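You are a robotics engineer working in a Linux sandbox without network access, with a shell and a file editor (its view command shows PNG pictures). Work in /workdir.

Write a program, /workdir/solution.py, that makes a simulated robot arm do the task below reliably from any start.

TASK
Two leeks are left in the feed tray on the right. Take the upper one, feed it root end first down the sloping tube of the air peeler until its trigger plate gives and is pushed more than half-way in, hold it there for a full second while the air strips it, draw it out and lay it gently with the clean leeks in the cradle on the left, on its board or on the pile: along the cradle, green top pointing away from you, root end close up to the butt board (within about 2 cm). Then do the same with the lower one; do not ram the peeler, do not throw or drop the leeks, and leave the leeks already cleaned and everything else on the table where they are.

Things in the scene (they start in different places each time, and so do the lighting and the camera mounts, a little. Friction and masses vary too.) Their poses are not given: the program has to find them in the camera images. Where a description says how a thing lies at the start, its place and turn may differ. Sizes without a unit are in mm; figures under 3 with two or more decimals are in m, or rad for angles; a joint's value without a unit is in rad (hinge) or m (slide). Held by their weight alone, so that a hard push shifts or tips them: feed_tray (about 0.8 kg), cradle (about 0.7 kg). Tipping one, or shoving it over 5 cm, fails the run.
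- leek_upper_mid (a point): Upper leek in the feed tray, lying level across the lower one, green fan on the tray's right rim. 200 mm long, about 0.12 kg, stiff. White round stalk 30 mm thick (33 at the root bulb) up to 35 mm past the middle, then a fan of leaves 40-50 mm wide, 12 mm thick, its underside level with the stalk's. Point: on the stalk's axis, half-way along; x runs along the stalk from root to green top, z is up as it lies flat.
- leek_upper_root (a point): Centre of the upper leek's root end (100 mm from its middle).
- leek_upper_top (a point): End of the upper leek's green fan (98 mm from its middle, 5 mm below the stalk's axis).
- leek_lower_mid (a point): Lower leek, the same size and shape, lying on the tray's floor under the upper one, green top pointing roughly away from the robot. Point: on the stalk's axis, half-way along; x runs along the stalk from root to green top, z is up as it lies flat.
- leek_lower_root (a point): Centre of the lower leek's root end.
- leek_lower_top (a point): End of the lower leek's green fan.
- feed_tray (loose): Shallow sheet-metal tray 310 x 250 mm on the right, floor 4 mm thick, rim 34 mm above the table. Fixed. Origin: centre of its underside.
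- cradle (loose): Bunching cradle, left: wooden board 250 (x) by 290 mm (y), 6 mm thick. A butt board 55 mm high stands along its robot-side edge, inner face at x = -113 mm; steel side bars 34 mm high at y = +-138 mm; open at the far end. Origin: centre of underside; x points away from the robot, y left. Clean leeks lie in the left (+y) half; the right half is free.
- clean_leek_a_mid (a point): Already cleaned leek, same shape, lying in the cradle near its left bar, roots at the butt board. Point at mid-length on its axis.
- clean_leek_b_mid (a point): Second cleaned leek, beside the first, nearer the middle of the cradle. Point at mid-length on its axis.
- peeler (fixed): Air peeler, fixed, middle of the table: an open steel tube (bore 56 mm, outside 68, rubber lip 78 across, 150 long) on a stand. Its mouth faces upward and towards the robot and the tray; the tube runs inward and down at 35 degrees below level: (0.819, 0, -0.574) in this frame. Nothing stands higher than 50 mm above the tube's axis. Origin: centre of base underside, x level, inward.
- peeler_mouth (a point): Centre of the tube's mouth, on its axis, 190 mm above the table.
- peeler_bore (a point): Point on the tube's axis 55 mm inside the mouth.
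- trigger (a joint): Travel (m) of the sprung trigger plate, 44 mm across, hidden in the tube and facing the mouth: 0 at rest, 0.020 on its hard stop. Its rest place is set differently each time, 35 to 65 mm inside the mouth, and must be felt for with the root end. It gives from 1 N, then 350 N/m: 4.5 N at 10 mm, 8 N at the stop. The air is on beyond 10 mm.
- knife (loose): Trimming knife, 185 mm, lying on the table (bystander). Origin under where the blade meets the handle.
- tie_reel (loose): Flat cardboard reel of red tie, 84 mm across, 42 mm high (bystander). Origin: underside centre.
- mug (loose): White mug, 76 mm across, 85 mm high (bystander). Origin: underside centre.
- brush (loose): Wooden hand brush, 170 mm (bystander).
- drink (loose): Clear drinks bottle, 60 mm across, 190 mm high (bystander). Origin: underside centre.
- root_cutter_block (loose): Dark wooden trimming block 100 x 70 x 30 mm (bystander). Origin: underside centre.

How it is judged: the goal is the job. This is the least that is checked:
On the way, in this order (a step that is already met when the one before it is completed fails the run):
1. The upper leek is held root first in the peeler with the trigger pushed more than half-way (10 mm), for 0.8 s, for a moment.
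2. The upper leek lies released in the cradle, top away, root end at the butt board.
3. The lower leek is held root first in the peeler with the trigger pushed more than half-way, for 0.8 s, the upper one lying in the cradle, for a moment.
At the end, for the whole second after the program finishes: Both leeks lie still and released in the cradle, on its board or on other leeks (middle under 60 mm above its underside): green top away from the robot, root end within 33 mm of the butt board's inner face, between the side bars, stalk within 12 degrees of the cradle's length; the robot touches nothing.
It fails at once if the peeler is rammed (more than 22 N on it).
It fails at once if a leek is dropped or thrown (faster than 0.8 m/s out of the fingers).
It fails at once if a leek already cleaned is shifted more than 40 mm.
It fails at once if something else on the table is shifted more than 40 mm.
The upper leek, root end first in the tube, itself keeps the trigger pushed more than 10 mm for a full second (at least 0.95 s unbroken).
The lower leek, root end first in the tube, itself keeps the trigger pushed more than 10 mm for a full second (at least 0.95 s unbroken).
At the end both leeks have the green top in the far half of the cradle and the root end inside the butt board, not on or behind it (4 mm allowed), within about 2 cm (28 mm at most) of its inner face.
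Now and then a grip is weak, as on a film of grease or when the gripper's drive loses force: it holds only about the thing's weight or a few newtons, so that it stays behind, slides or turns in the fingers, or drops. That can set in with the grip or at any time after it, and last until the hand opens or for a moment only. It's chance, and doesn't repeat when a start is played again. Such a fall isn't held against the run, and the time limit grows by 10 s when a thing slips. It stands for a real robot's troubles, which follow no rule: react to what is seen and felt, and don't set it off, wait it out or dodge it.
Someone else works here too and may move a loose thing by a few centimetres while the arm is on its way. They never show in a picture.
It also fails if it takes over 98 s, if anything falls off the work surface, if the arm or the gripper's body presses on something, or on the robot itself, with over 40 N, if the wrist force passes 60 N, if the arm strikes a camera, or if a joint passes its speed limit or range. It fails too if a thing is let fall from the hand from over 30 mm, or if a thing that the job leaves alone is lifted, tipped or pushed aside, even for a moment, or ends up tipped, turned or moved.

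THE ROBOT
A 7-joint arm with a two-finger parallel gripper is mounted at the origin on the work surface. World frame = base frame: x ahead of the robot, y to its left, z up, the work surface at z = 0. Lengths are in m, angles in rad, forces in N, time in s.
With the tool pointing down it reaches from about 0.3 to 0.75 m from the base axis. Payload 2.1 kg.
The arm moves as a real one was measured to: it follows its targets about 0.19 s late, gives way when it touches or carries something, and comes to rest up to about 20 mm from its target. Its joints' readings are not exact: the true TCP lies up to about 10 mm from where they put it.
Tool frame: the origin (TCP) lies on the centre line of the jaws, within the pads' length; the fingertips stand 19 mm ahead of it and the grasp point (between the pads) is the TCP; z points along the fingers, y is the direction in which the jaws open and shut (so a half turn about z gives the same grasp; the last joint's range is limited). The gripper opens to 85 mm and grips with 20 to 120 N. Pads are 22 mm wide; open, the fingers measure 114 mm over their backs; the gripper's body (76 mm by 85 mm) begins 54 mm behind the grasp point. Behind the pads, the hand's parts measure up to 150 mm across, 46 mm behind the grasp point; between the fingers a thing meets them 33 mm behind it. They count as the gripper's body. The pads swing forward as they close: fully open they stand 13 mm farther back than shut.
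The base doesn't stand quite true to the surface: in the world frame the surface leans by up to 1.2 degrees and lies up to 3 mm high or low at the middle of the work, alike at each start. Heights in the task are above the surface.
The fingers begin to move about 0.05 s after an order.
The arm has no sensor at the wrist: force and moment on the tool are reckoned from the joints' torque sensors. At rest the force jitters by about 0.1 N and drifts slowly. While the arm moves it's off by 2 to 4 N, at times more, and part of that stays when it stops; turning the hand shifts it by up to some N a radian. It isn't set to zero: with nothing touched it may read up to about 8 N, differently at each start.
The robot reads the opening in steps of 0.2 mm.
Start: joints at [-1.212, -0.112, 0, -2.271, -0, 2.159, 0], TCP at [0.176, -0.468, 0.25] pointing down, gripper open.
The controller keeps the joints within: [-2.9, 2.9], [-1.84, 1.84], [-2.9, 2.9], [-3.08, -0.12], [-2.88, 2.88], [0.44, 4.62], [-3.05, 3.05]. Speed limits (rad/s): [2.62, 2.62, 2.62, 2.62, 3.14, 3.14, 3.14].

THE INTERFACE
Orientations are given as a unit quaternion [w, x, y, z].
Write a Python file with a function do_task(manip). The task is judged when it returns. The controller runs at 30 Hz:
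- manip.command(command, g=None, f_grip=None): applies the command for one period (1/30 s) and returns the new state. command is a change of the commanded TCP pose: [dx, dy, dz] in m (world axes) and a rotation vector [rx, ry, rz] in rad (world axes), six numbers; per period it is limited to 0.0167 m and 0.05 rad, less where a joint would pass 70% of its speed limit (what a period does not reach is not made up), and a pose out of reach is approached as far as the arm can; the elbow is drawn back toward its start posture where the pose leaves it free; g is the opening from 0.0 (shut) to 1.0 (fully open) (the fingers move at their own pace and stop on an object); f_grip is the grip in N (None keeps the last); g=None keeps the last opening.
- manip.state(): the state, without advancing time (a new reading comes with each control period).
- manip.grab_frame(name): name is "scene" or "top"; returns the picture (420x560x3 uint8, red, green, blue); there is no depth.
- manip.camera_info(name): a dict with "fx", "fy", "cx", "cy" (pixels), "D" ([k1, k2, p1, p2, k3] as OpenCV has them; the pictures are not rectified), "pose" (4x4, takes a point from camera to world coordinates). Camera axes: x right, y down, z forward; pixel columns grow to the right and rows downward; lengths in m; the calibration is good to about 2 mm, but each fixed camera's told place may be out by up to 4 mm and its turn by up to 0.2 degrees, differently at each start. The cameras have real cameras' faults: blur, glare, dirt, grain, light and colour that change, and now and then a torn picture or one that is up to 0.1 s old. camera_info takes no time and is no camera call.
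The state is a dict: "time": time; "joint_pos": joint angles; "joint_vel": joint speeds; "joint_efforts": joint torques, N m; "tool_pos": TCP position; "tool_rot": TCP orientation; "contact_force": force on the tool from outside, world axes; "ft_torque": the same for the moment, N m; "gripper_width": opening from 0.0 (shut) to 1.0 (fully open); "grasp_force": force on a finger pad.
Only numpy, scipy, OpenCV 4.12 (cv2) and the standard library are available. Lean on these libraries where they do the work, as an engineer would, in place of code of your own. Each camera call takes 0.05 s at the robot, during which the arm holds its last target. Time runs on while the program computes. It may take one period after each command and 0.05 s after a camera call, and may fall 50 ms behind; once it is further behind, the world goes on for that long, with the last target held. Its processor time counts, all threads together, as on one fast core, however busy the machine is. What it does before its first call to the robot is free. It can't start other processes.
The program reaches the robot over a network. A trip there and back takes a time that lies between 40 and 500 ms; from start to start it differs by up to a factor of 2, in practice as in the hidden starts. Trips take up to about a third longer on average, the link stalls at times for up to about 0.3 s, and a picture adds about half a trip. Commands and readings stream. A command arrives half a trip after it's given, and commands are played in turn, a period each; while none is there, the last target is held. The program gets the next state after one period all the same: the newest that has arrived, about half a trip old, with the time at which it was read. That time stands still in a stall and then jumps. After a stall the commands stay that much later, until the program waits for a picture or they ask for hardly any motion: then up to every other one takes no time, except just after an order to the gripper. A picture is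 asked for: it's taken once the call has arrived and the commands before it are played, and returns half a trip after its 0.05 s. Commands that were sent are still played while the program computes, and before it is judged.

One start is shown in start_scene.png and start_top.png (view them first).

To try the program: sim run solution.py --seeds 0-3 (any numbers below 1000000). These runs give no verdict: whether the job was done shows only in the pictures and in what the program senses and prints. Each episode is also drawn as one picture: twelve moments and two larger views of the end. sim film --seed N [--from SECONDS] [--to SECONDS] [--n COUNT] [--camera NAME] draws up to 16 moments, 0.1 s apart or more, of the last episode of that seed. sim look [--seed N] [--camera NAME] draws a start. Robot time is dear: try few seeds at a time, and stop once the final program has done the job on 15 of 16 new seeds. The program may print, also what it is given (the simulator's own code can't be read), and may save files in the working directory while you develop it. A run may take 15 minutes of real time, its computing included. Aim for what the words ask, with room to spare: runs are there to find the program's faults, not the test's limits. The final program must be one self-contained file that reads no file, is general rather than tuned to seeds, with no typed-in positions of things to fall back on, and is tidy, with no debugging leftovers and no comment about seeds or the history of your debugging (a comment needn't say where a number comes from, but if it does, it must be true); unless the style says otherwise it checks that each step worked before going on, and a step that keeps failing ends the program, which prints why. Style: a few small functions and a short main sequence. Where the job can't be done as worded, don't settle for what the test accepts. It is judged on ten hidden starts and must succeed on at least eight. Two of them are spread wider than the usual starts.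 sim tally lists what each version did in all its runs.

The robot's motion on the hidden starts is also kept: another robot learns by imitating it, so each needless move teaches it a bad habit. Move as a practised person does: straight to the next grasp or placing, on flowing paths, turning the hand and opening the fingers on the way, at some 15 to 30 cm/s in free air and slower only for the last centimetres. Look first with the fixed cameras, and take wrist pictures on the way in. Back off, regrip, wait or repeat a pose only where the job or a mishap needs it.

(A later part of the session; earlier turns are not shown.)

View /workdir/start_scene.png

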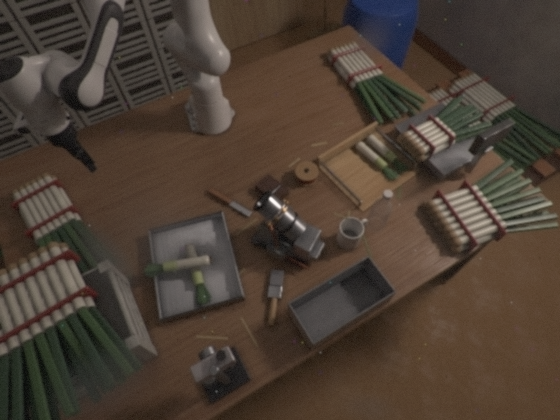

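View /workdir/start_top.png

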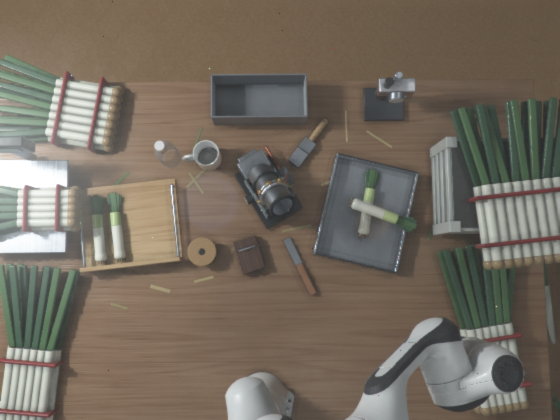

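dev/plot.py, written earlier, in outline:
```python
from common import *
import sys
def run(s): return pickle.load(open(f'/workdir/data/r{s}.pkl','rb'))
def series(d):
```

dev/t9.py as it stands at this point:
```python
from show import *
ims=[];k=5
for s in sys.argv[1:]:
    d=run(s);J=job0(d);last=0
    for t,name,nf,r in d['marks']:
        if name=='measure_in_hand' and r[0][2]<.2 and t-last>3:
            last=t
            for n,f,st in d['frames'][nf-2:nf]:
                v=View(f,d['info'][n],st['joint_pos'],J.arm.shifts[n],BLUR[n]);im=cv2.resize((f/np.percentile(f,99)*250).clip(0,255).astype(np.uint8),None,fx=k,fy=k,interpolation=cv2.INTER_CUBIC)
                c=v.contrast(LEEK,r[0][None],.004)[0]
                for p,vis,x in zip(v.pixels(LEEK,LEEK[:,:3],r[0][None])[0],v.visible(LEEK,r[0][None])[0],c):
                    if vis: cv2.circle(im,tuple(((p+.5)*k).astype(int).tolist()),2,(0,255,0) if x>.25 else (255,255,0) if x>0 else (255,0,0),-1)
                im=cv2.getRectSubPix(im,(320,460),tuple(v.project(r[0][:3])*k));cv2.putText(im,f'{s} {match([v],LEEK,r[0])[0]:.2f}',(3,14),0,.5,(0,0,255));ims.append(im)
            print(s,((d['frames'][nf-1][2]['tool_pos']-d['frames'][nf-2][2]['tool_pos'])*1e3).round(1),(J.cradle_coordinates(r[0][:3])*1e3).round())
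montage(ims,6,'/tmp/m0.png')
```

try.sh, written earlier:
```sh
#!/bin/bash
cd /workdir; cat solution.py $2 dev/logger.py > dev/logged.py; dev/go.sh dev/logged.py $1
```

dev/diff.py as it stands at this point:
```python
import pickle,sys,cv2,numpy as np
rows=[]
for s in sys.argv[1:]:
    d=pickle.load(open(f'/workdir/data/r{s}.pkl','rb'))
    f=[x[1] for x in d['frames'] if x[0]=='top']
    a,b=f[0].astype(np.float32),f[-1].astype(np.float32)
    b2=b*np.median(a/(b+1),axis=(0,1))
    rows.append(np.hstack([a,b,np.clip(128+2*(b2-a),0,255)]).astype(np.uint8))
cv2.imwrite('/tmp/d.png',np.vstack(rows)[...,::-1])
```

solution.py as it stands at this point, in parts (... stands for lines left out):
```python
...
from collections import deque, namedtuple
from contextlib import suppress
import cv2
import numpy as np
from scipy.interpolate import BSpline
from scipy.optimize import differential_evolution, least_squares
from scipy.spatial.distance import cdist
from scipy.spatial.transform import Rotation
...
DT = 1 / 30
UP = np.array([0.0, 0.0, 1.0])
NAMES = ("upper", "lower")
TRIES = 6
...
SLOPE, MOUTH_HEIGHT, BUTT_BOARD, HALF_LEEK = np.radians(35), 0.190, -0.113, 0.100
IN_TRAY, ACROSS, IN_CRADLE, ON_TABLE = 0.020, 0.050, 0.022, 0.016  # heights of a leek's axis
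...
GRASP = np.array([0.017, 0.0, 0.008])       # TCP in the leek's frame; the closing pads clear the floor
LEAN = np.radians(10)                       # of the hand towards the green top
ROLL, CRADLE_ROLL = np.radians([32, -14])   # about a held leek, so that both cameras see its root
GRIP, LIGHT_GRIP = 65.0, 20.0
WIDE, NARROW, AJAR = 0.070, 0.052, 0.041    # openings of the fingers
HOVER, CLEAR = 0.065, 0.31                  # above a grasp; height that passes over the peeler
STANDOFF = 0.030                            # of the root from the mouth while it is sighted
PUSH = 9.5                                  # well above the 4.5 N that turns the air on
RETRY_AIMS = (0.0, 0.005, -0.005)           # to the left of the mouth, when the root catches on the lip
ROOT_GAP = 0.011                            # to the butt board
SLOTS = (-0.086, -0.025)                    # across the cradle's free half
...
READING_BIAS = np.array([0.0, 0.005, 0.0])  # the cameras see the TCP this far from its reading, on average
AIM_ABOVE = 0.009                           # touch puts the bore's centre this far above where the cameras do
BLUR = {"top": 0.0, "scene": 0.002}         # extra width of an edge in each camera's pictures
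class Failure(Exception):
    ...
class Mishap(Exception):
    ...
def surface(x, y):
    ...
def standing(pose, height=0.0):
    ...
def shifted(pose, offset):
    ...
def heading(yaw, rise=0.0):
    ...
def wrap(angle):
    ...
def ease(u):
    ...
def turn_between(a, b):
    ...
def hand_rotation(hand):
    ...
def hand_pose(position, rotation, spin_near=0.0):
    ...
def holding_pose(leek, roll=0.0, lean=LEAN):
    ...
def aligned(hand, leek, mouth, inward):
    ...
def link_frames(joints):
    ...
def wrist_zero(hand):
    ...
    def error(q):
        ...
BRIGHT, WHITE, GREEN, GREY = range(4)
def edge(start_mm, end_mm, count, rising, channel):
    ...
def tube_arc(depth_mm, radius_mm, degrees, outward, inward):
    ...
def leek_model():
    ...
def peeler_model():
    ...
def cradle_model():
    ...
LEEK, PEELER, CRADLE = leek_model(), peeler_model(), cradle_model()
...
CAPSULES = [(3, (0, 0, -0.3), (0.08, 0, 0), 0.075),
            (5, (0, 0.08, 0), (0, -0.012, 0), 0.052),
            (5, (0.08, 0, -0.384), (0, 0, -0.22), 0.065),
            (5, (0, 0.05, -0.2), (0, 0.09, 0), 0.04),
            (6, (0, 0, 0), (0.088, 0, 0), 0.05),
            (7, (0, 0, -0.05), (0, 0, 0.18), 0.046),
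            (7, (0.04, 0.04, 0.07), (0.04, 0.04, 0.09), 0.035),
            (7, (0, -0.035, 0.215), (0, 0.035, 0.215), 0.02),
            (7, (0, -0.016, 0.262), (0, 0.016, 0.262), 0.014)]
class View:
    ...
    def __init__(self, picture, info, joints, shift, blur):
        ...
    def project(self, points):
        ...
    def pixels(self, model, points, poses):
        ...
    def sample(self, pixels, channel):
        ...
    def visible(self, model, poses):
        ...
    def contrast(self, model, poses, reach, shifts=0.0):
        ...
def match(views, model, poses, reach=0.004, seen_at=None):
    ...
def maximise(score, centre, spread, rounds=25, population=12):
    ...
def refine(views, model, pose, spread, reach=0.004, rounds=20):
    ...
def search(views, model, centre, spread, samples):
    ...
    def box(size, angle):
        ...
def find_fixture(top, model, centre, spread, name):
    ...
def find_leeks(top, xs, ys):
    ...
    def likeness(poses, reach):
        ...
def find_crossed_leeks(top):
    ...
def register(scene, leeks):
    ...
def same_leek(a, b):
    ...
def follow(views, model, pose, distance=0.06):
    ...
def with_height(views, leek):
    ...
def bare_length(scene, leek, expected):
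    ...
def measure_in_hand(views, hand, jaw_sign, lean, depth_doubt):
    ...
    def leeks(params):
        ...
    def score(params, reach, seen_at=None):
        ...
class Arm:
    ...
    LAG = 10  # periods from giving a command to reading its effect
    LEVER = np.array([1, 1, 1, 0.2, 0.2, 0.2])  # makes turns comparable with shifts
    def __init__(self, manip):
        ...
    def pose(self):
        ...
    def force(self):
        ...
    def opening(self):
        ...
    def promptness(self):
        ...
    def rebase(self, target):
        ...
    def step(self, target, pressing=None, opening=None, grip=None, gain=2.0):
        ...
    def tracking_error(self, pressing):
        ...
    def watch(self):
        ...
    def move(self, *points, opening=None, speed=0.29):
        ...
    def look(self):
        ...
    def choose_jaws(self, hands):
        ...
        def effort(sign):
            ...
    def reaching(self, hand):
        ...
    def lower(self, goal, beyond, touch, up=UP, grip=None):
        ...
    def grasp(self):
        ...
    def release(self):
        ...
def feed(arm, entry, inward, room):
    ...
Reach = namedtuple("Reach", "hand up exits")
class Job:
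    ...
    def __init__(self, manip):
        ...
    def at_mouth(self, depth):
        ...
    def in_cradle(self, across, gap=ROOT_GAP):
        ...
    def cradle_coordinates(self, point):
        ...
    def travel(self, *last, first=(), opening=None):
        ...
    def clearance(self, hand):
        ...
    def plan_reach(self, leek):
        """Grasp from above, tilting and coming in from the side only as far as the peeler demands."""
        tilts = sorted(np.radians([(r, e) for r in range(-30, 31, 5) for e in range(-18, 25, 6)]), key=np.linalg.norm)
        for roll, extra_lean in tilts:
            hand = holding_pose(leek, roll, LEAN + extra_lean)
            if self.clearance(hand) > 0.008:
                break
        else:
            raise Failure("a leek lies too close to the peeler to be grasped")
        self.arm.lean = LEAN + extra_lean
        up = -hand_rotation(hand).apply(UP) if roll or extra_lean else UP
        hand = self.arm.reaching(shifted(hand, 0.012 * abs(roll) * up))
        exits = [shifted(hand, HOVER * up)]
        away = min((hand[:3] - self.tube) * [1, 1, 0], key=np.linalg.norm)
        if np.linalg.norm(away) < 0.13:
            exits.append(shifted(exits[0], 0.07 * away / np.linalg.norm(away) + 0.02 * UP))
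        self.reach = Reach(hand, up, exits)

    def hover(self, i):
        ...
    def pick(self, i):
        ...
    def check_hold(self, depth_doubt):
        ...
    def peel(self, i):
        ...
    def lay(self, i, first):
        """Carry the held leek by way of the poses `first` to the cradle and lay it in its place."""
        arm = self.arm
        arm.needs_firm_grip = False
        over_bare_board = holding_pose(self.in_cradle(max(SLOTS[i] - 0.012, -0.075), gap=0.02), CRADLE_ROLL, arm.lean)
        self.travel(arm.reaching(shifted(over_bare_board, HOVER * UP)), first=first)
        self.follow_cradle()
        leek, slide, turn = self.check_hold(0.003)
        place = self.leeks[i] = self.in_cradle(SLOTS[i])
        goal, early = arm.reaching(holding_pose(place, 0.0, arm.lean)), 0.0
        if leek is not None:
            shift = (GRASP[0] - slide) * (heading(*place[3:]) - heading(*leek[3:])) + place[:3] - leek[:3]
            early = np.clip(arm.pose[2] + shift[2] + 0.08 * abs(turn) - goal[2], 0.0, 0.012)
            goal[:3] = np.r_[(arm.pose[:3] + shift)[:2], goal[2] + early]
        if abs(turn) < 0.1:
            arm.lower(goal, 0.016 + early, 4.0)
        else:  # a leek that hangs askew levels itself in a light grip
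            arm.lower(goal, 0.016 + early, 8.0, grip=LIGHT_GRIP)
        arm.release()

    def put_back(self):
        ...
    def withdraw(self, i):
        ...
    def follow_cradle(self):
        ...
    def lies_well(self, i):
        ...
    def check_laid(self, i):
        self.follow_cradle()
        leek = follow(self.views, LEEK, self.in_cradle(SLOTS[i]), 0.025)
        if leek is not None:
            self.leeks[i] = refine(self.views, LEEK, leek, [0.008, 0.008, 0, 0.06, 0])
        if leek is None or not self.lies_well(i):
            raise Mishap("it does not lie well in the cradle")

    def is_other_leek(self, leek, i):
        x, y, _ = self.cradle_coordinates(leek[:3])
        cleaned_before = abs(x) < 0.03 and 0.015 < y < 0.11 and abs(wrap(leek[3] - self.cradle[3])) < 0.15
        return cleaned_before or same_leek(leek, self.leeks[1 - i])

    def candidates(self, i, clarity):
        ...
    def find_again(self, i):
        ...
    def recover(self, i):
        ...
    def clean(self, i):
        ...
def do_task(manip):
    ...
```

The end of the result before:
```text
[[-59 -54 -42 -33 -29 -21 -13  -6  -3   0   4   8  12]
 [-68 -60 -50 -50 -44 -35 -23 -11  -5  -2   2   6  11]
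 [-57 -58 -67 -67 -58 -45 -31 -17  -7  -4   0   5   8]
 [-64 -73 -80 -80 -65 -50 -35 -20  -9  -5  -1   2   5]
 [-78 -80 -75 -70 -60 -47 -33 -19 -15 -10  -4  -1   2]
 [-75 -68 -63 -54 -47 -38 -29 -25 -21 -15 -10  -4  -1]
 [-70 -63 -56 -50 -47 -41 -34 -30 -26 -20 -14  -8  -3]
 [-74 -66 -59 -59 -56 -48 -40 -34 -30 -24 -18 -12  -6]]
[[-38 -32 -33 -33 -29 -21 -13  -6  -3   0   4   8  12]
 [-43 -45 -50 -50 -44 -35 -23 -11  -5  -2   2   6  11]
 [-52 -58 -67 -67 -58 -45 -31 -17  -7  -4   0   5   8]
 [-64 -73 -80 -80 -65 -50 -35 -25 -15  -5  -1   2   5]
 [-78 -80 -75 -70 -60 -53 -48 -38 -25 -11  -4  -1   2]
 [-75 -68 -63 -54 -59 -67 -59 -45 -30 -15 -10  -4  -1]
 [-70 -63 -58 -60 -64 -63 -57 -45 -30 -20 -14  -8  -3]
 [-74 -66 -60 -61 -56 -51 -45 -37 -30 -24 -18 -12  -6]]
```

```bash
cd /workdir && sed -i 's/if self.clearance(hand) > 0.008:/if self.clearance(hand) > 0.006:/' solution.py && dev/try.sh 0 dev/f_C.py | grep -v -e register -e with_height -e bare_l; dev/try.sh 15 | grep -v -e register -e with_height; sim tally | tail -4
```

```text
seed 0: ran (70.47 s, 3.23 s of it while the program computed)
  peaks (forces smoothed over 0.04 s; joint_speed as a share of its limit): {'wrist_N': 19.56, 'joint_speed': 0.67}
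  printed:
    4.5 lower False [ 2.1 -1.5  3.8  3.3  0.9 -6.9]
    5.1 grasp True 27.7 64
    8.3 measure_in_hand slide 6 turn -1.6 score 0.59 rooterr [ 5.5 -4.5 -2.2] vis [27, 49] jaw 1 q7 2.60
    11.3 INJECT [ 0.57 -0.16  0.25]
    The upper leek: the grip went weak.
    13.9 find_leeks [([0.53, 0.37, -0.0], 0.89), ([0.53, 0.42, 0.05], 0.88), ([0.48, -0.38, -0.58], 0.77), ([0.64, -0.21, 2.73], 0.5), ([0.82, 0.47, 2.97], 0.49)]
    14.1 lies_well False gap -43.2 across -625.1 yaw -35.2
    18.3 lower False [-0.5  1.6  4.   6.3 -1.8  1.2]
    18.7 grasp True 27.9 63
    22.1 measure_in_hand slide 10 turn -2.3 score 0.54 rooterr [10.2 -6.6  3.5] vis [26, 44] jaw 1 q7 2.58
    29.2 feed True depth 58 room 90 F [-2.4 -7.6  2.3]
    33.8 measure_in_hand slide -5 turn -1.6 score 0.46 rooterr [-5.3 -1.   4. ] vis [25, 42] jaw 1 q7 0.60
    36.2 lower True [-6.3 -0.7  0.2  8.3  0.1  2. ]
    40.8 lies_well True gap 9.4 across 1.7 yaw 0.4
    40.9 follow None
    The lower leek: it is not where it was.
    42.1 find_leeks [([0.56, -0.18, -0.49], 0.93), ([0.53, 0.37, 0.0], 0.89), ([0.53, 0.42, 0.05], 0.87), ([0.53, 0.25, 0.04], 0.82), ([0.82, 0.47, 2.98], 0.49)]
    42.1 lies_well False gap 36.0 across -485.1 yaw -30.1
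    45.0 lower True [ -9.2 -10.4  26.4  -3.6   0.3  -3.8]
    The lower leek: the fingers met something above it.
    46.4 lies_well False gap 36.8 across -483.9 yaw -29.7
    47.4 lower True [-11.4  -9.2  27.   -7.    3.  -16.1]
    The lower leek: the fingers met something above it.
    48.8 lies_well False gap 37.6 across -488.0 yaw -31.9
    50.3 lower False [-5.2 -1.1  8.7  3.5  7.4  5.2]
    50.7 grasp True 27.2 63
    54.8 measure_in_hand slide 8 turn -0.6 score 0.57 rooterr [  7.8  -5.1 -10.8] vis [26, 45] jaw 1 q7 2.67
    60.1 feed True depth 59 room 94 F [-1.3 -7.4  1. ]
    64.8 measure_in_hand slide -3 turn 0.1 score 0.50 rooterr [-3.3 -7.7 -0.7] vis [36, 42] jaw 1 q7 0.68
    66.8 lower True [-1.7 -0.5 10.1  6.3  2.4  2.2]
    69.0 follow leek [ -1.   6.   0. -61.   0.] [0.4 0.6]
    69.0 lies_well True gap 10.2 across 6.5 yaw -3.4
    Both leeks are peeled and lie in the cradle.
seed 0 drawn, picture: /workdir/pics/film_62_0.png
1 run

seed 15: ran (50.91 s, 1.57 s of it while the program computed)
  peaks (forces smoothed over 0.04 s; joint_speed as a share of its limit): {'wrist_N': 11.54, 'joint_speed': 0.55}
  printed:
    5.6 lower False [ 2.5 -1.6  3.6  4.4  0.6  0.6]
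    6.1 grasp True 27.9 63
    9.8 measure_in_hand slide 7 turn -2.4 score 0.61 rooterr [ 6.8 -2.5 -0.6] vis [30, 45] jaw -1 q7 -0.15
    9.8 bare_length true slide 5
    15.3 feed True depth 65 room 95 F [-12.5  -3.    5.8]
    19.6 measure_in_hand slide -6 turn 0.4 score 0.47 rooterr [-5.9 -4.1 -1.1] vis [25, 38] jaw -1 q7 -2.46
    21.5 lower True [-5.1 -3.2  1.9  0.6 -2.9  0.8]
    28.1 lies_well True gap 10.5 across 1.4 yaw 0.4
    29.6 lower False [-0.9  0.9  5.9  1.9  0.1 -0.4]
    30.1 grasp True 27.7 64
    34.9 measure_in_hand slide 6 turn -2.5 score 0.61 rooterr [ 5.7 -3.6 -2.4] vis [31, 45] jaw -1 q7 -0.05
    34.9 bare_length true slide 5
    41.2 feed True depth 64 room 95 F [-12.   -3.6   6.3]
    45.7 measure_in_hand slide -8 turn 1.2 score 0.37 rooterr [-7.7 -4.3 -3.5] vis [24, 38] jaw -1 q7 -2.45
    47.7 lower True [-3.8 -3.7  2.   2.3 -2.2  0.1]
    49.5 lies_well True gap 11.7 across 0.1 yaw -0.7
    Both leeks are peeled and lie in the cradle.
seed 15 drawn, picture: /workdir/pics/film_63_15.png
1 run

version 17, dev/logged.py: 2 runs, on seeds 0,16; peak wrist force 11 N, highest fall 66 mm, largest shift of a thing to be left alone 15 mm
version 18, dev/logged.py: 1 runs, on seeds 0; peak wrist force 20 N, highest fall 55 mm, largest shift of a thing to be left alone 12 mm
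version 19, dev/logged.py: 1 runs, on seeds 15; peak wrist force 12 N, highest fall 0 mm, largest shift of a thing to be left alone 0 mm
The program as it stands hasn't run.
```

```bash
cd /workdir/dev && python3 - <<'E'
from plot import *
d=run(0);f=[x for x in d['frames'] if x[0]=='top'][:8]
ims=[]
for n,im,st in f:
    im=cv2.resize(im[110:340,220:470],None,fx=1.8,fy=1.8);cv2.putText(im,f"{st['time']:.1f}",(4,16),0,.6,(255,0,0),2);ims.append(im)
montage(ims,4,'/tmp/d.png')
E
cd ..; sim film --seed 0 --from 3 --to 14 --n 16
```

View /tmp/d.png

```text
picture: /workdir/pics/part_3_0.png
```

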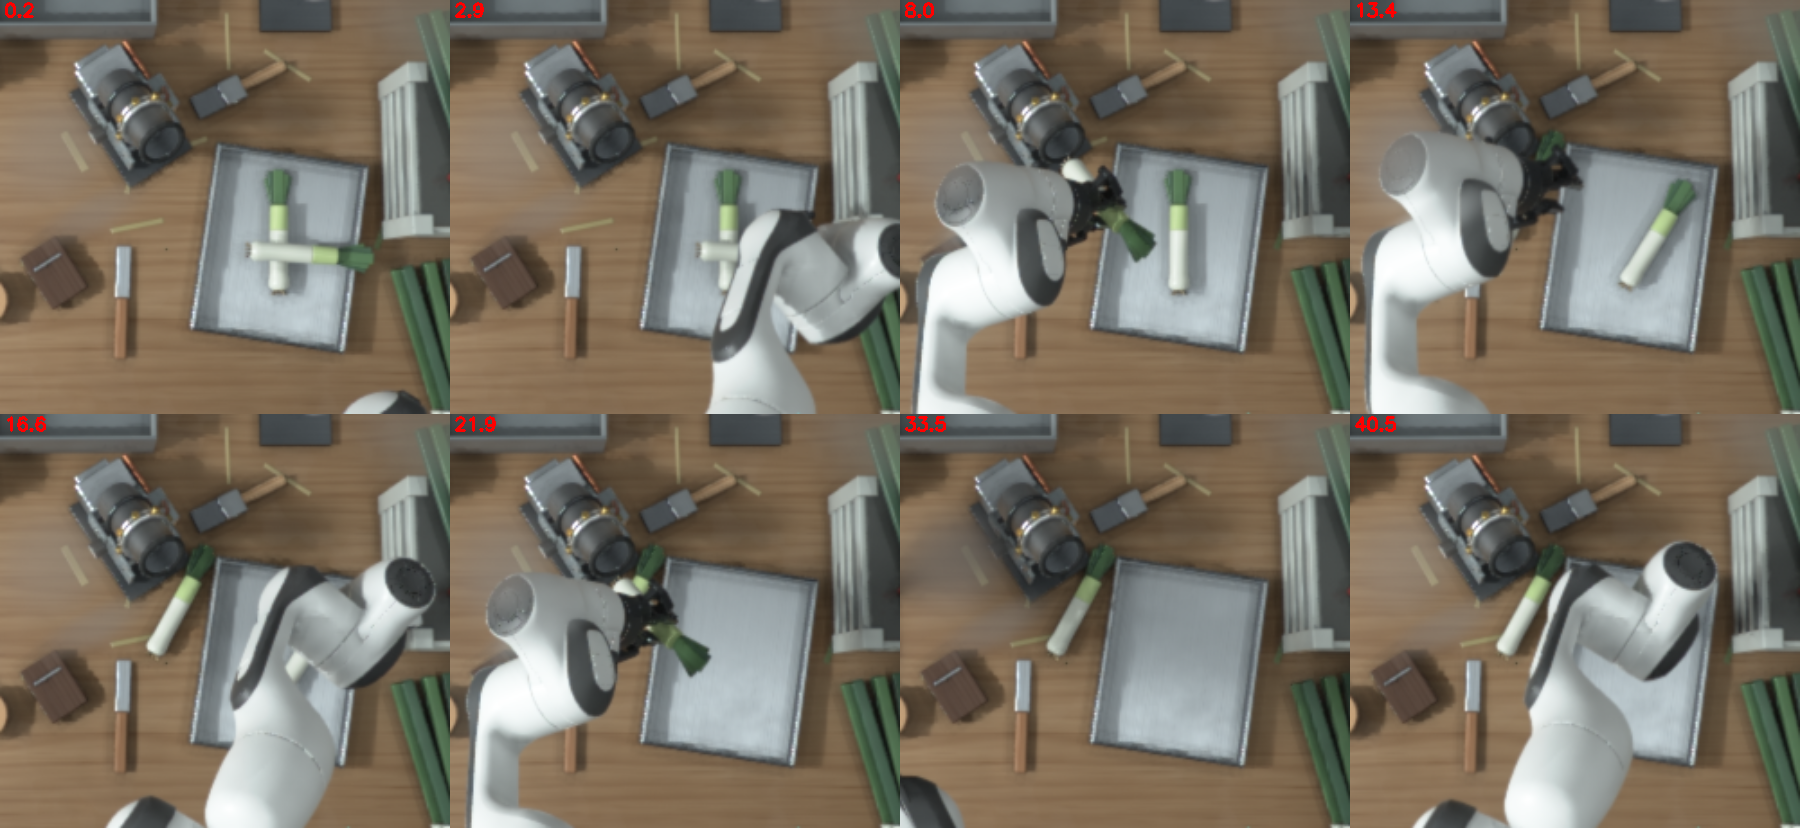

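```bash
cd /workdir && python3 - <<'E'
s=open('solution.py').read()
def R(a,b):
    global s
    assert s.count(a)==1,a
    s=s.replace(a,b)
R('''    def is_other_leek(self, leek, i):''','''    def follow_knocked(self, i):
        """If a leek's place is in sight but empty, the other one's fall has knocked it aside."""
        leek = self.leeks[i]
        in_sight = max(view.visible(LEEK, leek[None]).mean() for view in self.views) > 0.7
        if in_sight and match(self.views, LEEK, leek)[0] < 0.21:
            moved = search(self.views, LEEK, leek, [0.07, 0.07, 0, 0.9, 0], 5000)
            if match(self.views, LEEK, moved)[0] > 0.35:
                self.leeks[i] = moved

    def is_other_leek(self, leek, i):''')
R('''            self.follow_cradle()
            for guess in''','''            self.follow_cradle()
            self.follow_knocked(1 - i)
            for guess in''')
open('solution.py','w').write(s)
E
cd dev; cat t3.py | head -30; cat > t9.py <<'E'
import sys;sys.path.insert(0,'/workdir')
from solution import *
import pickle
np.set_printoptions(suppress=True,precision=3)
class M:
    def __init__(s,d): s.d=d;s.k=0;s.st=d['s0']
    def state(s): return s.st
    def camera_info(s,n): return s.d['info'][n]
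    def grab_frame(s,n):
        f=s.d['frames'][s.k];s.k+=1;s.st=f[2];return f[1]
for seed in sys.argv[1:]:
    d=pickle.load(open(f'/workdir/data/r{seed}.pkl','rb'));m=M(d);J=Job(m);l0=J.leeks[1].copy();print(seed,l0)
    while m.k<min(len(d['frames']),12):
        J.views=J.arm.look();J.leeks[1]=l0
        J.follow_knocked(1)
        print(' ',round(m.st['time'],1),[round(v.visible(LEEK,l0[None]).mean(),2) for v in J.views],match(J.views,LEEK,l0).round(2),'' if J.leeks[1] is l0 else J.leeks[1])
E
python3 t9.py 0 7 14 16 19 21
```

```text
from common import *
exec(open('../solution.py').read())
import time
q0=[-1.212,-0.107,0,-2.271,0,2.159,0];R2=pickle.load(open('r2.pkl','rb'))
class M:
    def __init__(s,d,k): s.d=d;s.k=k
    def state(s): return dict(time=0,joint_pos=np.array(q0),tool_pos=np.array([.175,-.468,.248]),tool_rot=np.array([0,.8219,-.5696,0]))
    def camera_info(s,n): return s.d['info'][n]
    def grab_frame(s,n): return s.d['frames'][s.k+(n=='scene')][1]
if __name__=='__main__':
  for s in range(24):
    d=load(s);t=time.time();J=Job(M(d,0));t=time.time()-t;K=Job(M(d,2))
    df=lambda a,b:np.round([np.linalg.norm(a[:2]-b[:2])*1e3,np.degrees(a[3]-b[3])],1)
    hs=[holding_pose(J.leeks[0]),holding_pose(J.leeks[1]),holding_pose(J.at_mouth(0),ROLL),holding_pose(J.in_cradle(-.087))]
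    print(s,round(t,2),*[df(a,b) for a,b in zip([J.peeler,J.cradle,*J.leeks],[K.peeler,K.cradle,*K.leeks])],df(J.cradle,R2[s][3]),len(find_leeks(J.views[0],(.22,.8),(-.62,-.12))),len(find_leeks(J.views[0],(.2,.8),(-.62,.6))),np.round([wrap(wrist_zero(h)-h[5]) for h in hs],2))
0 [ 0.486 -0.337  0.022 -0.025  0.   ]
  3.1 [np.float64(0.94), np.float64(1.0)] [0.37] 
  8.2 [np.float64(1.0), np.float64(1.0)] [0.52] 
  13.6 [np.float64(1.0), np.float64(1.0)] [0.01] [ 0.481 -0.385  0.022 -0.577  0.   ]
  16.9 [np.float64(0.0), np.float64(1.0)] [0.14] [ 0.479 -0.385  0.022 -0.568  0.   ]
  22.1 [np.float64(1.0), np.float64(1.0)] [0.] 
7 [ 0.533 -0.291  0.022  0.071  0.   ]
  3.5 [np.float64(0.96), np.float64(1.0)] [0.4] 
  8.6 [np.float64(0.93), np.float64(1.0)] [0.42] 
  9.7 [np.float64(0.91), np.float64(1.0)] [0.41] 
  14.9 [np.float64(1.0), np.float64(1.0)] [0.55] 
  20.4 [np.float64(0.72), np.float64(1.0)] [0.54] 
14 [ 0.408 -0.313  0.021  0.149  0.   ]
  3.0 [np.float64(1.0), np.float64(1.0)] [0.41] 
  9.5 [np.float64(0.93), np.float64(1.0)] [0.49] 
  13.2 [np.float64(0.94), np.float64(1.0)] [0.42] 
  14.4 [np.float64(0.93), np.float64(1.0)] [0.41] 
  19.9 [np.float64(1.0), np.float64(1.0)] [0.56] 
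16 [ 0.46  -0.303  0.021  0.358  0.   ]
  3.2 [np.float64(0.65), np.float64(1.0)] [0.45] 
  8.8 [np.float64(1.0), np.float64(1.0)] [0.52] 
  14.9 [np.float64(1.0), np.float64(1.0)] [0.51] 
  17.5 [np.float64(1.0), np.float64(1.0)] [0.51] 
  22.4 [np.float64(1.0), np.float64(1.0)] [0.52] 
19 [ 0.445 -0.249  0.021  0.098  0.   ]
  3.3 [np.float64(0.87), np.float64(1.0)] [0.4] 
  9.0 [np.float64(1.0), np.float64(1.0)] [0.38] 
  11.6 [np.float64(0.83), np.float64(1.0)] [0.4] 
  17.1 [np.float64(1.0), np.float64(1.0)] [0.19] [ 0.445 -0.258  0.021  0.283  0.   ]
  26.8 [np.float64(1.0), np.float64(1.0)] [0.2] [ 0.445 -0.258  0.021  0.289  0.   ]
21 [ 0.492 -0.278  0.021 -0.559  0.   ]
  3.0 [np.float64(1.0), np.float64(1.0)] [0.46] 
  8.1 [np.float64(1.0), np.float64(1.0)] [0.39] 
  8.7 [np.float64(1.0), np.float64(1.0)] [0.39] 
  11.6 [np.float64(1.0), np.float64(1.0)] [0.39] 
  14.6 [np.float64(1.0), np.float64(1.0)] [0.37]
```

```bash
cd /workdir && awk 'length>120' solution.py; python3 - <<'E'
import ast,re
s=open('solution.py').read();t=ast.parse(s)
names=[n.name for n in ast.walk(t) if isinstance(n,(ast.FunctionDef,ast.ClassDef))]+re.findall(r'\b[A-Z][A-Z_]+\b',s)+[a.asname or a.name for n in ast.walk(t) if isinstance(n,(ast.Import,ast.ImportFrom)) for a in n.names]
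print('unused',{n for n in names if len(re.findall(r'\b'+n+r'\b',s))<2})
E
sim run solution.py --seeds 100-103; sim tally | tail -2
```

```text
unused {'INTER_NEAREST', 'do_task', 'ZYX', 'INTER_LINEAR', 'YX', 'ZXY', 'ZX'}
seed 100: ran (50.84 s, 1.66 s of it while the program computed)
  peaks (forces smoothed over 0.04 s; joint_speed as a share of its limit): {'wrist_N': 11.83, 'joint_speed': 0.48}
  printed:
    Both leeks are peeled and lie in the cradle.
seed 101: ran (48.27 s, 1.39 s of it while the program computed)
  peaks (forces smoothed over 0.04 s; joint_speed as a share of its limit): {'wrist_N': 10.07, 'joint_speed': 0.41}
  printed:
    Both leeks are peeled and lie in the cradle.
seed 102: ran (50.84 s, 1.74 s of it while the program computed)
  peaks (forces smoothed over 0.04 s; joint_speed as a share of its limit): {'wrist_N': 11.09, 'joint_speed': 0.41}
  printed:
    Both leeks are peeled and lie in the cradle.
seed 103: ran (51.74 s, 1.45 s of it while the program computed)
  peaks (forces smoothed over 0.04 s; joint_speed as a share of its limit): {'wrist_N': 11.21, 'joint_speed': 0.55}
  printed:
    Both leeks are peeled and lie in the cradle.
seed 100 drawn, picture: /workdir/pics/film_67_100.png
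seed 101 drawn, picture: /workdir/pics/film_67_101.png
seed 102 drawn, picture: /workdir/pics/film_67_102.png
seed 103 drawn, picture: /workdir/pics/film_67_103.png
4 run
version 19, dev/logged.py: 1 runs, on seeds 15; peak wrist force 12 N, highest fall 0 mm, largest shift of a thing to be left alone 0 mm
version 20, solution.py as it stands: 4 runs, on seeds 100-103; peak wrist force 12 N, highest fall 0 mm, largest shift of a thing to be left alone 0 mm
```

View /workdir/pics/film_67_100.png

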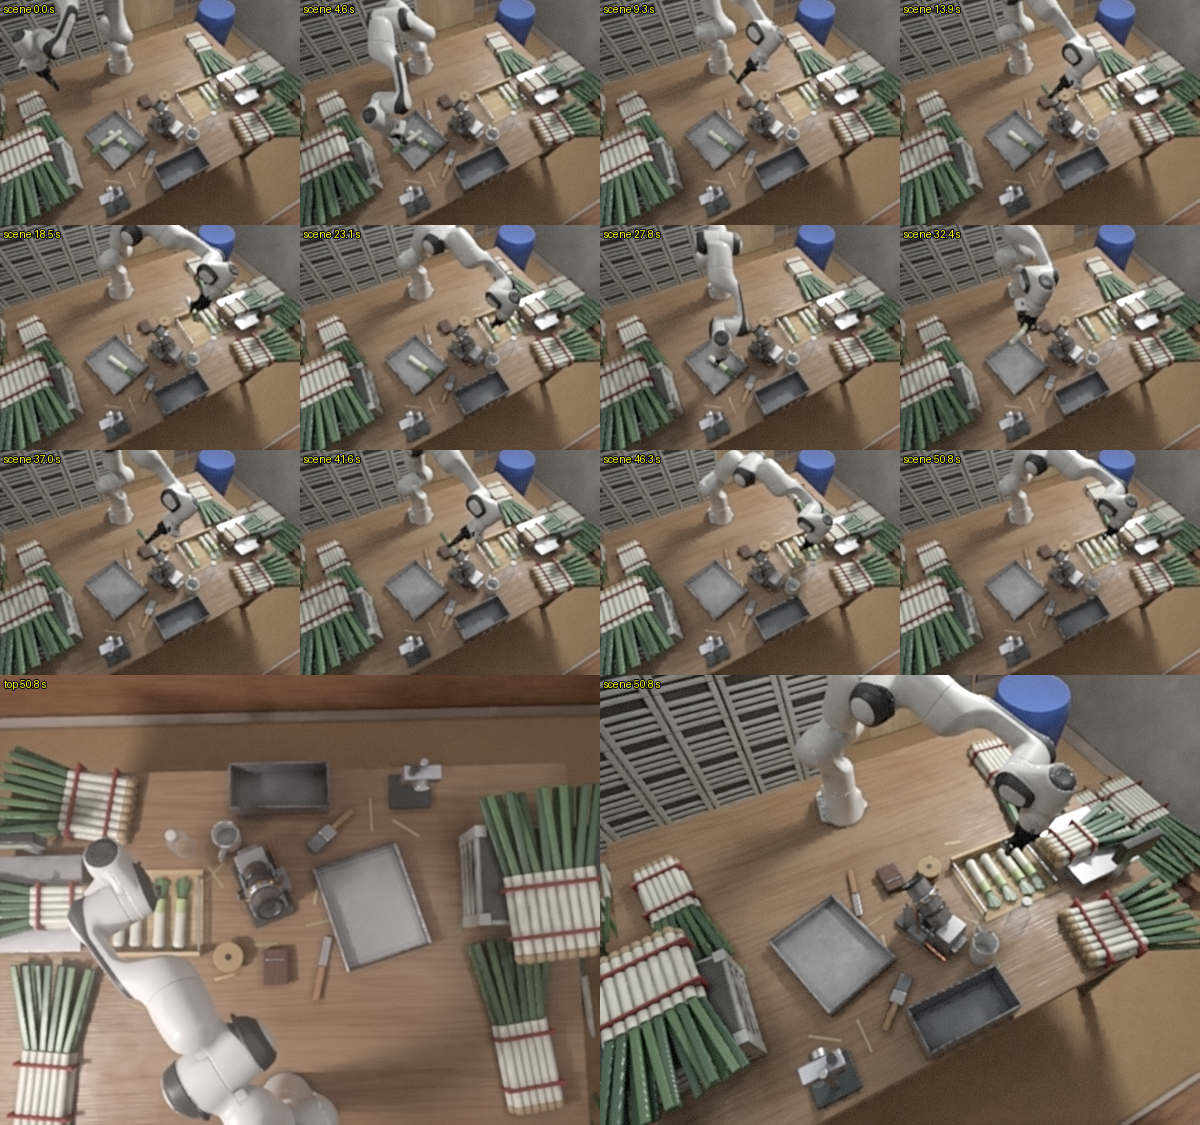

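```bash
cd /workdir && sim run solution.py --seeds 104-107; sim tally | tail -1
```

```text
seed 104: ran (46.23 s, 1.59 s of it while the program computed)
  peaks (forces smoothed over 0.04 s; joint_speed as a share of its limit): {'wrist_N': 11.14, 'joint_speed': 0.59}
  printed:
    Both leeks are peeled and lie in the cradle.
seed 105: ran (47.24 s, 1.44 s of it while the program computed)
  peaks (forces smoothed over 0.04 s; joint_speed as a share of its limit): {'wrist_N': 11.32, 'joint_speed': 0.54}
  printed:
    Both leeks are peeled and lie in the cradle.
seed 106: ran (51.78 s, 1.88 s of it while the program computed)
  peaks (forces smoothed over 0.04 s; joint_speed as a share of its limit): {'wrist_N': 10.09, 'joint_speed': 0.62}
  printed:
    The upper leek: the grip went weak.
    Both leeks are peeled and lie in the cradle.
seed 107: ran (49.2 s, 1.59 s of it while the program computed)
  peaks (forces smoothed over 0.04 s; joint_speed as a share of its limit): {'wrist_N': 11.53, 'joint_speed': 0.49}
  printed:
    Both leeks are peeled and lie in the cradle.
seed 104 drawn, picture: /workdir/pics/film_71_104.png
seed 105 drawn, picture: /workdir/pics/film_71_105.png
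seed 106 drawn, picture: /workdir/pics/film_71_106.png
seed 107 drawn, picture: /workdir/pics/film_71_107.png
4 run
version 20, solution.py as it stands: 8 runs, on seeds 100-107; peak wrist force 12 N, highest fall 0 mm, largest shift of a thing to be left alone 0 mm
```

```bash
cd /workdir && sim run solution.py --seeds 108-111; sim tally | tail -1
```

View /workdir/pics/film_71_106.png

```text
seed 108: ran (46.08 s, 1.57 s of it while the program computed)
  peaks (forces smoothed over 0.04 s; joint_speed as a share of its limit): {'wrist_N': 9.86, 'joint_speed': 0.68}
  printed:
    Both leeks are peeled and lie in the cradle.
seed 109: ran (53.8 s, 1.38 s of it while the program computed)
  peaks (forces smoothed over 0.04 s; joint_speed as a share of its limit): {'wrist_N': 10.97, 'joint_speed': 0.56}
  printed:
    Both leeks are peeled and lie in the cradle.
seed 110: ran (48.95 s, 1.42 s of it while the program computed)
  peaks (forces smoothed over 0.04 s; joint_speed as a share of its limit): {'wrist_N': 14.88, 'joint_speed': 0.43}
  printed:
    Both leeks are peeled and lie in the cradle.
seed 111: ran (50.51 s, 1.63 s of it while the program computed)
  peaks (forces smoothed over 0.04 s; joint_speed as a share of its limit): {'wrist_N': 11.75, 'joint_speed': 0.46}
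  printed:
    Both leeks are peeled and lie in the cradle.
seed 108 drawn, picture: /workdir/pics/film_75_108.png
seed 109 drawn, picture: /workdir/pics/film_75_109.png
seed 110 drawn, picture: /workdir/pics/film_75_110.png
seed 111 drawn, picture: /workdir/pics/film_75_111.png
4 run
version 20, solution.py as it stands: 12 runs, on seeds 100-111; peak wrist force 15 N, highest fall 0 mm, largest shift of a thing to be left alone 2 mm
```

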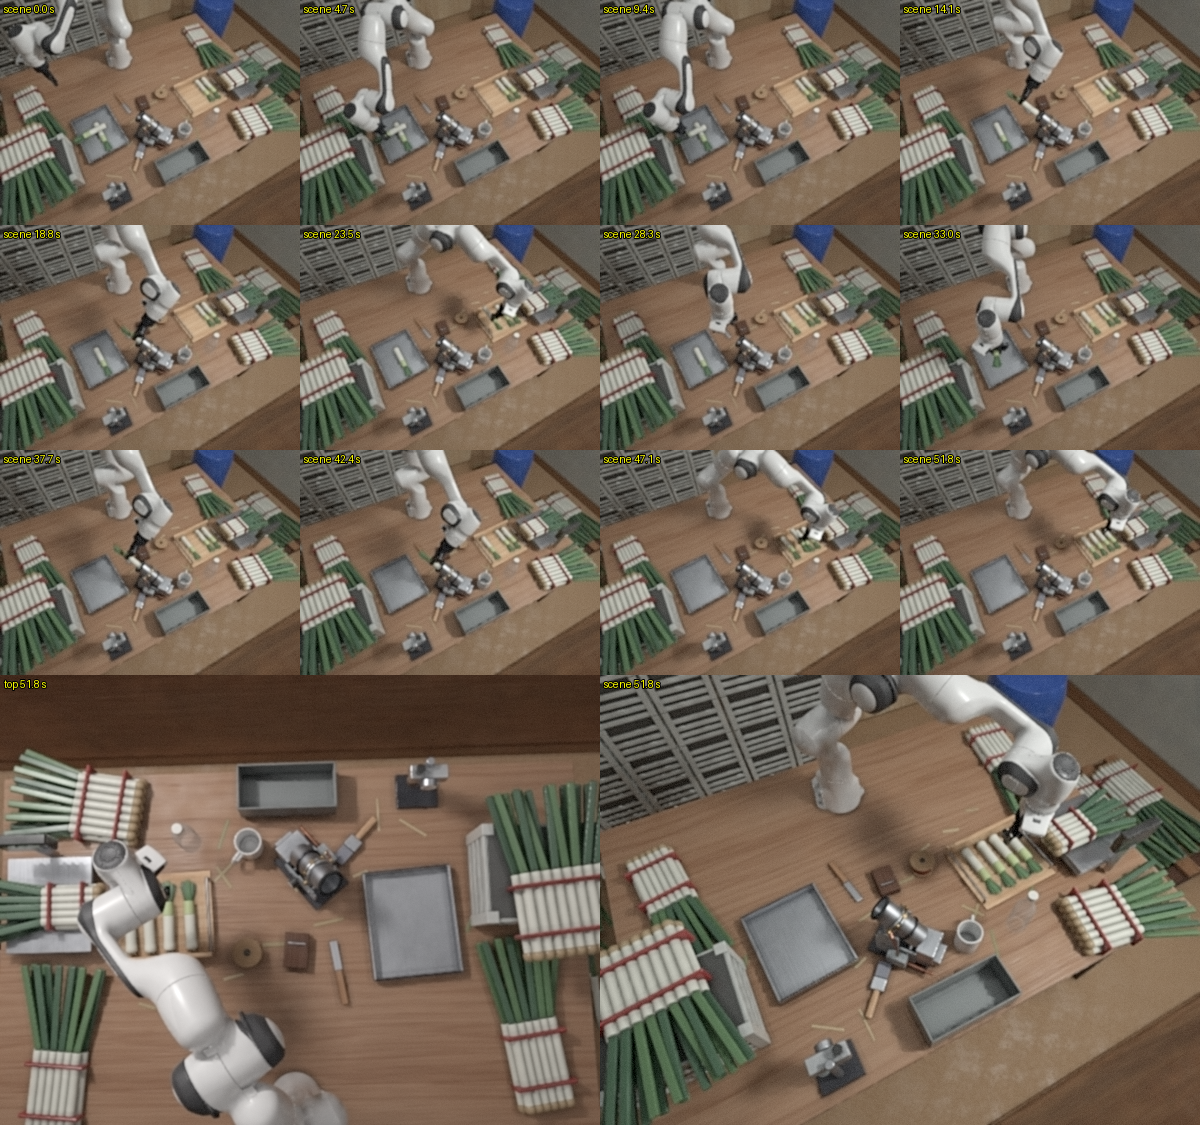

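```bash
cd /workdir && sim run solution.py --seeds 112-115; sim tally | tail -1; python3 - <<'E'
import cv2,glob,numpy as np
ims=[]
for s in range(100,116):
    im=cv2.imread(glob.glob(f'pics/film_*_{s}.png')[0])
    a=np.hstack([im[820:1000,70:260],im[790:970,910:1110]]);a=cv2.resize(a,None,fx=1.25,fy=1.25,interpolation=cv2.INTER_CUBIC)
    cv2.putText(a,str(s),(3,16),0,.6,(0,255,255),2);ims.append(a)
cv2.imwrite('/tmp/d.png',np.vstack([np.hstack(ims[i:i+4]) for i in range(0,16,4)]))
E
```

View /tmp/d.png

```text
seed 112: ran (56.98 s, 1.88 s of it while the program computed)
  peaks (forces smoothed over 0.04 s; joint_speed as a share of its limit): {'wrist_N': 11.75, 'joint_speed': 0.52}
  printed:
    The upper leek: the grip went weak.
    Both leeks are peeled and lie in the cradle.
seed 113: ran (45.67 s, 1.52 s of it while the program computed)
  peaks (forces smoothed over 0.04 s; joint_speed as a share of its limit): {'wrist_N': 10.9, 'joint_speed': 0.57}
  printed:
    Both leeks are peeled and lie in the cradle.
seed 114: ran (47.08 s, 1.46 s of it while the program computed)
  peaks (forces smoothed over 0.04 s; joint_speed as a share of its limit): {'wrist_N': 10.08, 'joint_speed': 0.58}
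  printed:
    Both leeks are peeled and lie in the cradle.
seed 115: ran (50.59 s, 1.56 s of it while the program computed)
  peaks (forces smoothed over 0.04 s; joint_speed as a share of its limit): {'wrist_N': 10.58, 'joint_speed': 0.46}
  printed:
    Both leeks are peeled and lie in the cradle.
seed 112 drawn, picture: /workdir/pics/film_79_112.png
seed 113 drawn, picture: /workdir/pics/film_79_113.png
seed 114 drawn, picture: /workdir/pics/film_79_114.png
seed 115 drawn, picture: /workdir/pics/film_79_115.png
4 run
version 20, solution.py as it stands: 16 runs, on seeds 100-115; peak wrist force 15 N, highest fall 0 mm, largest shift of a thing to be left alone 2 mm
```

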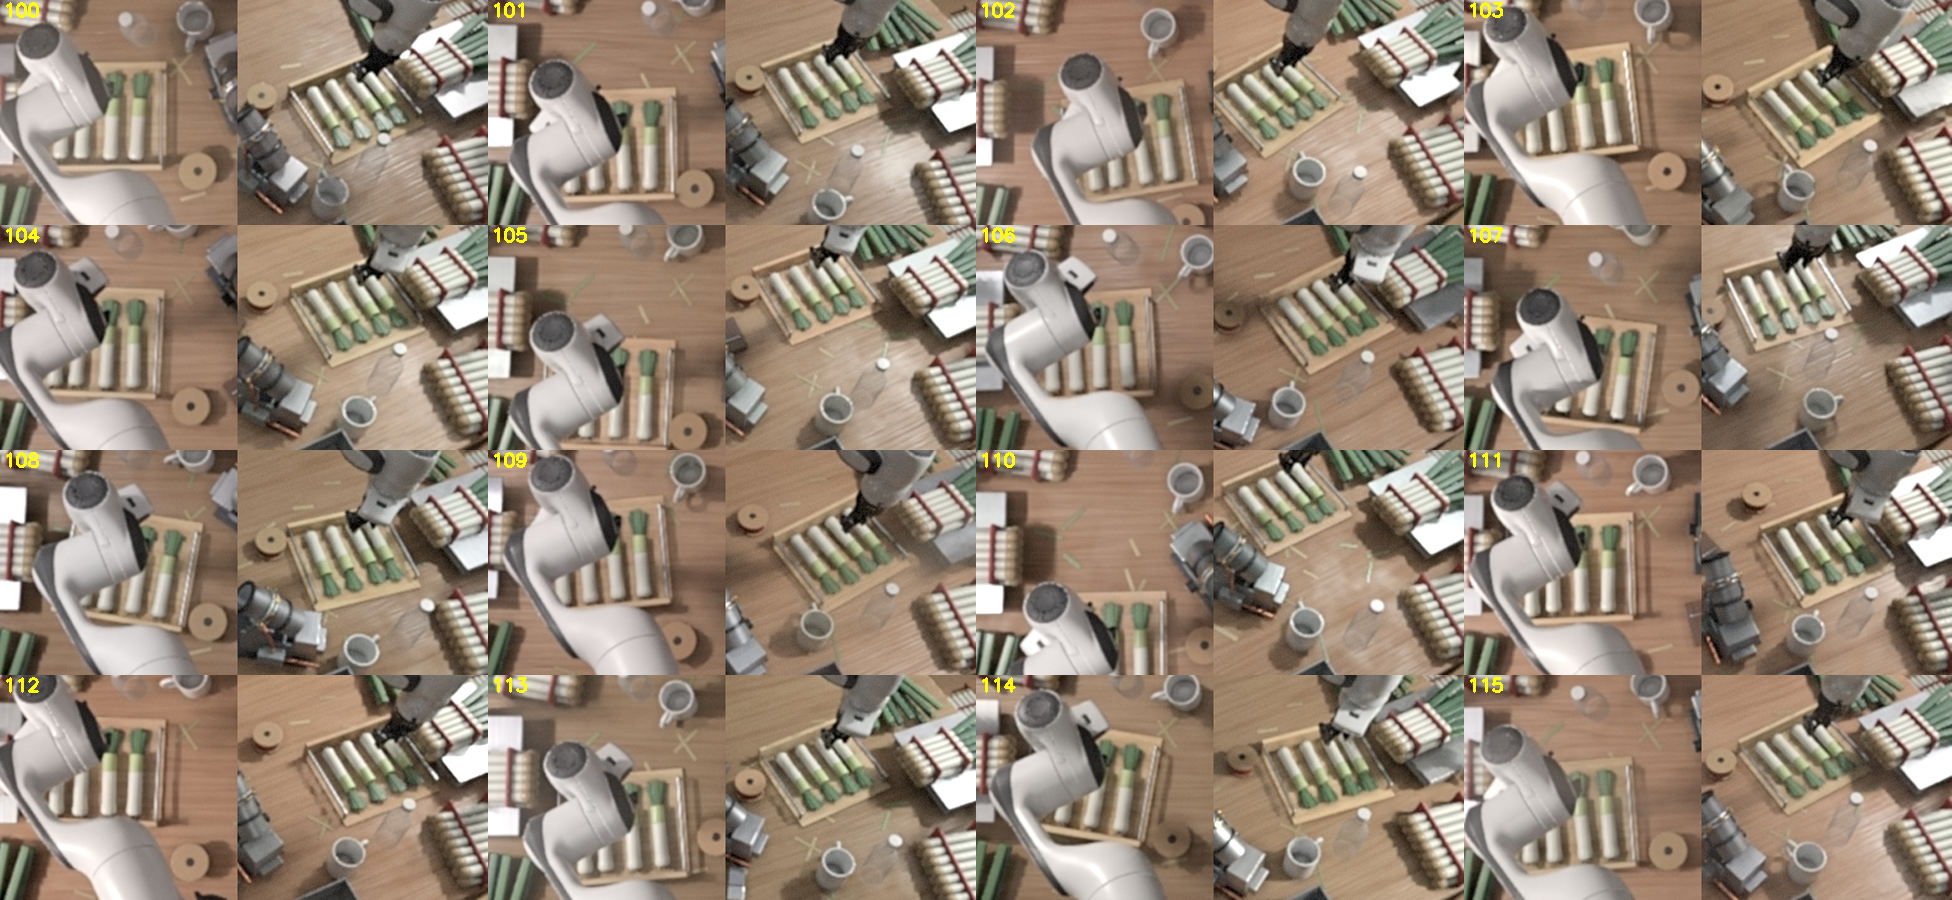

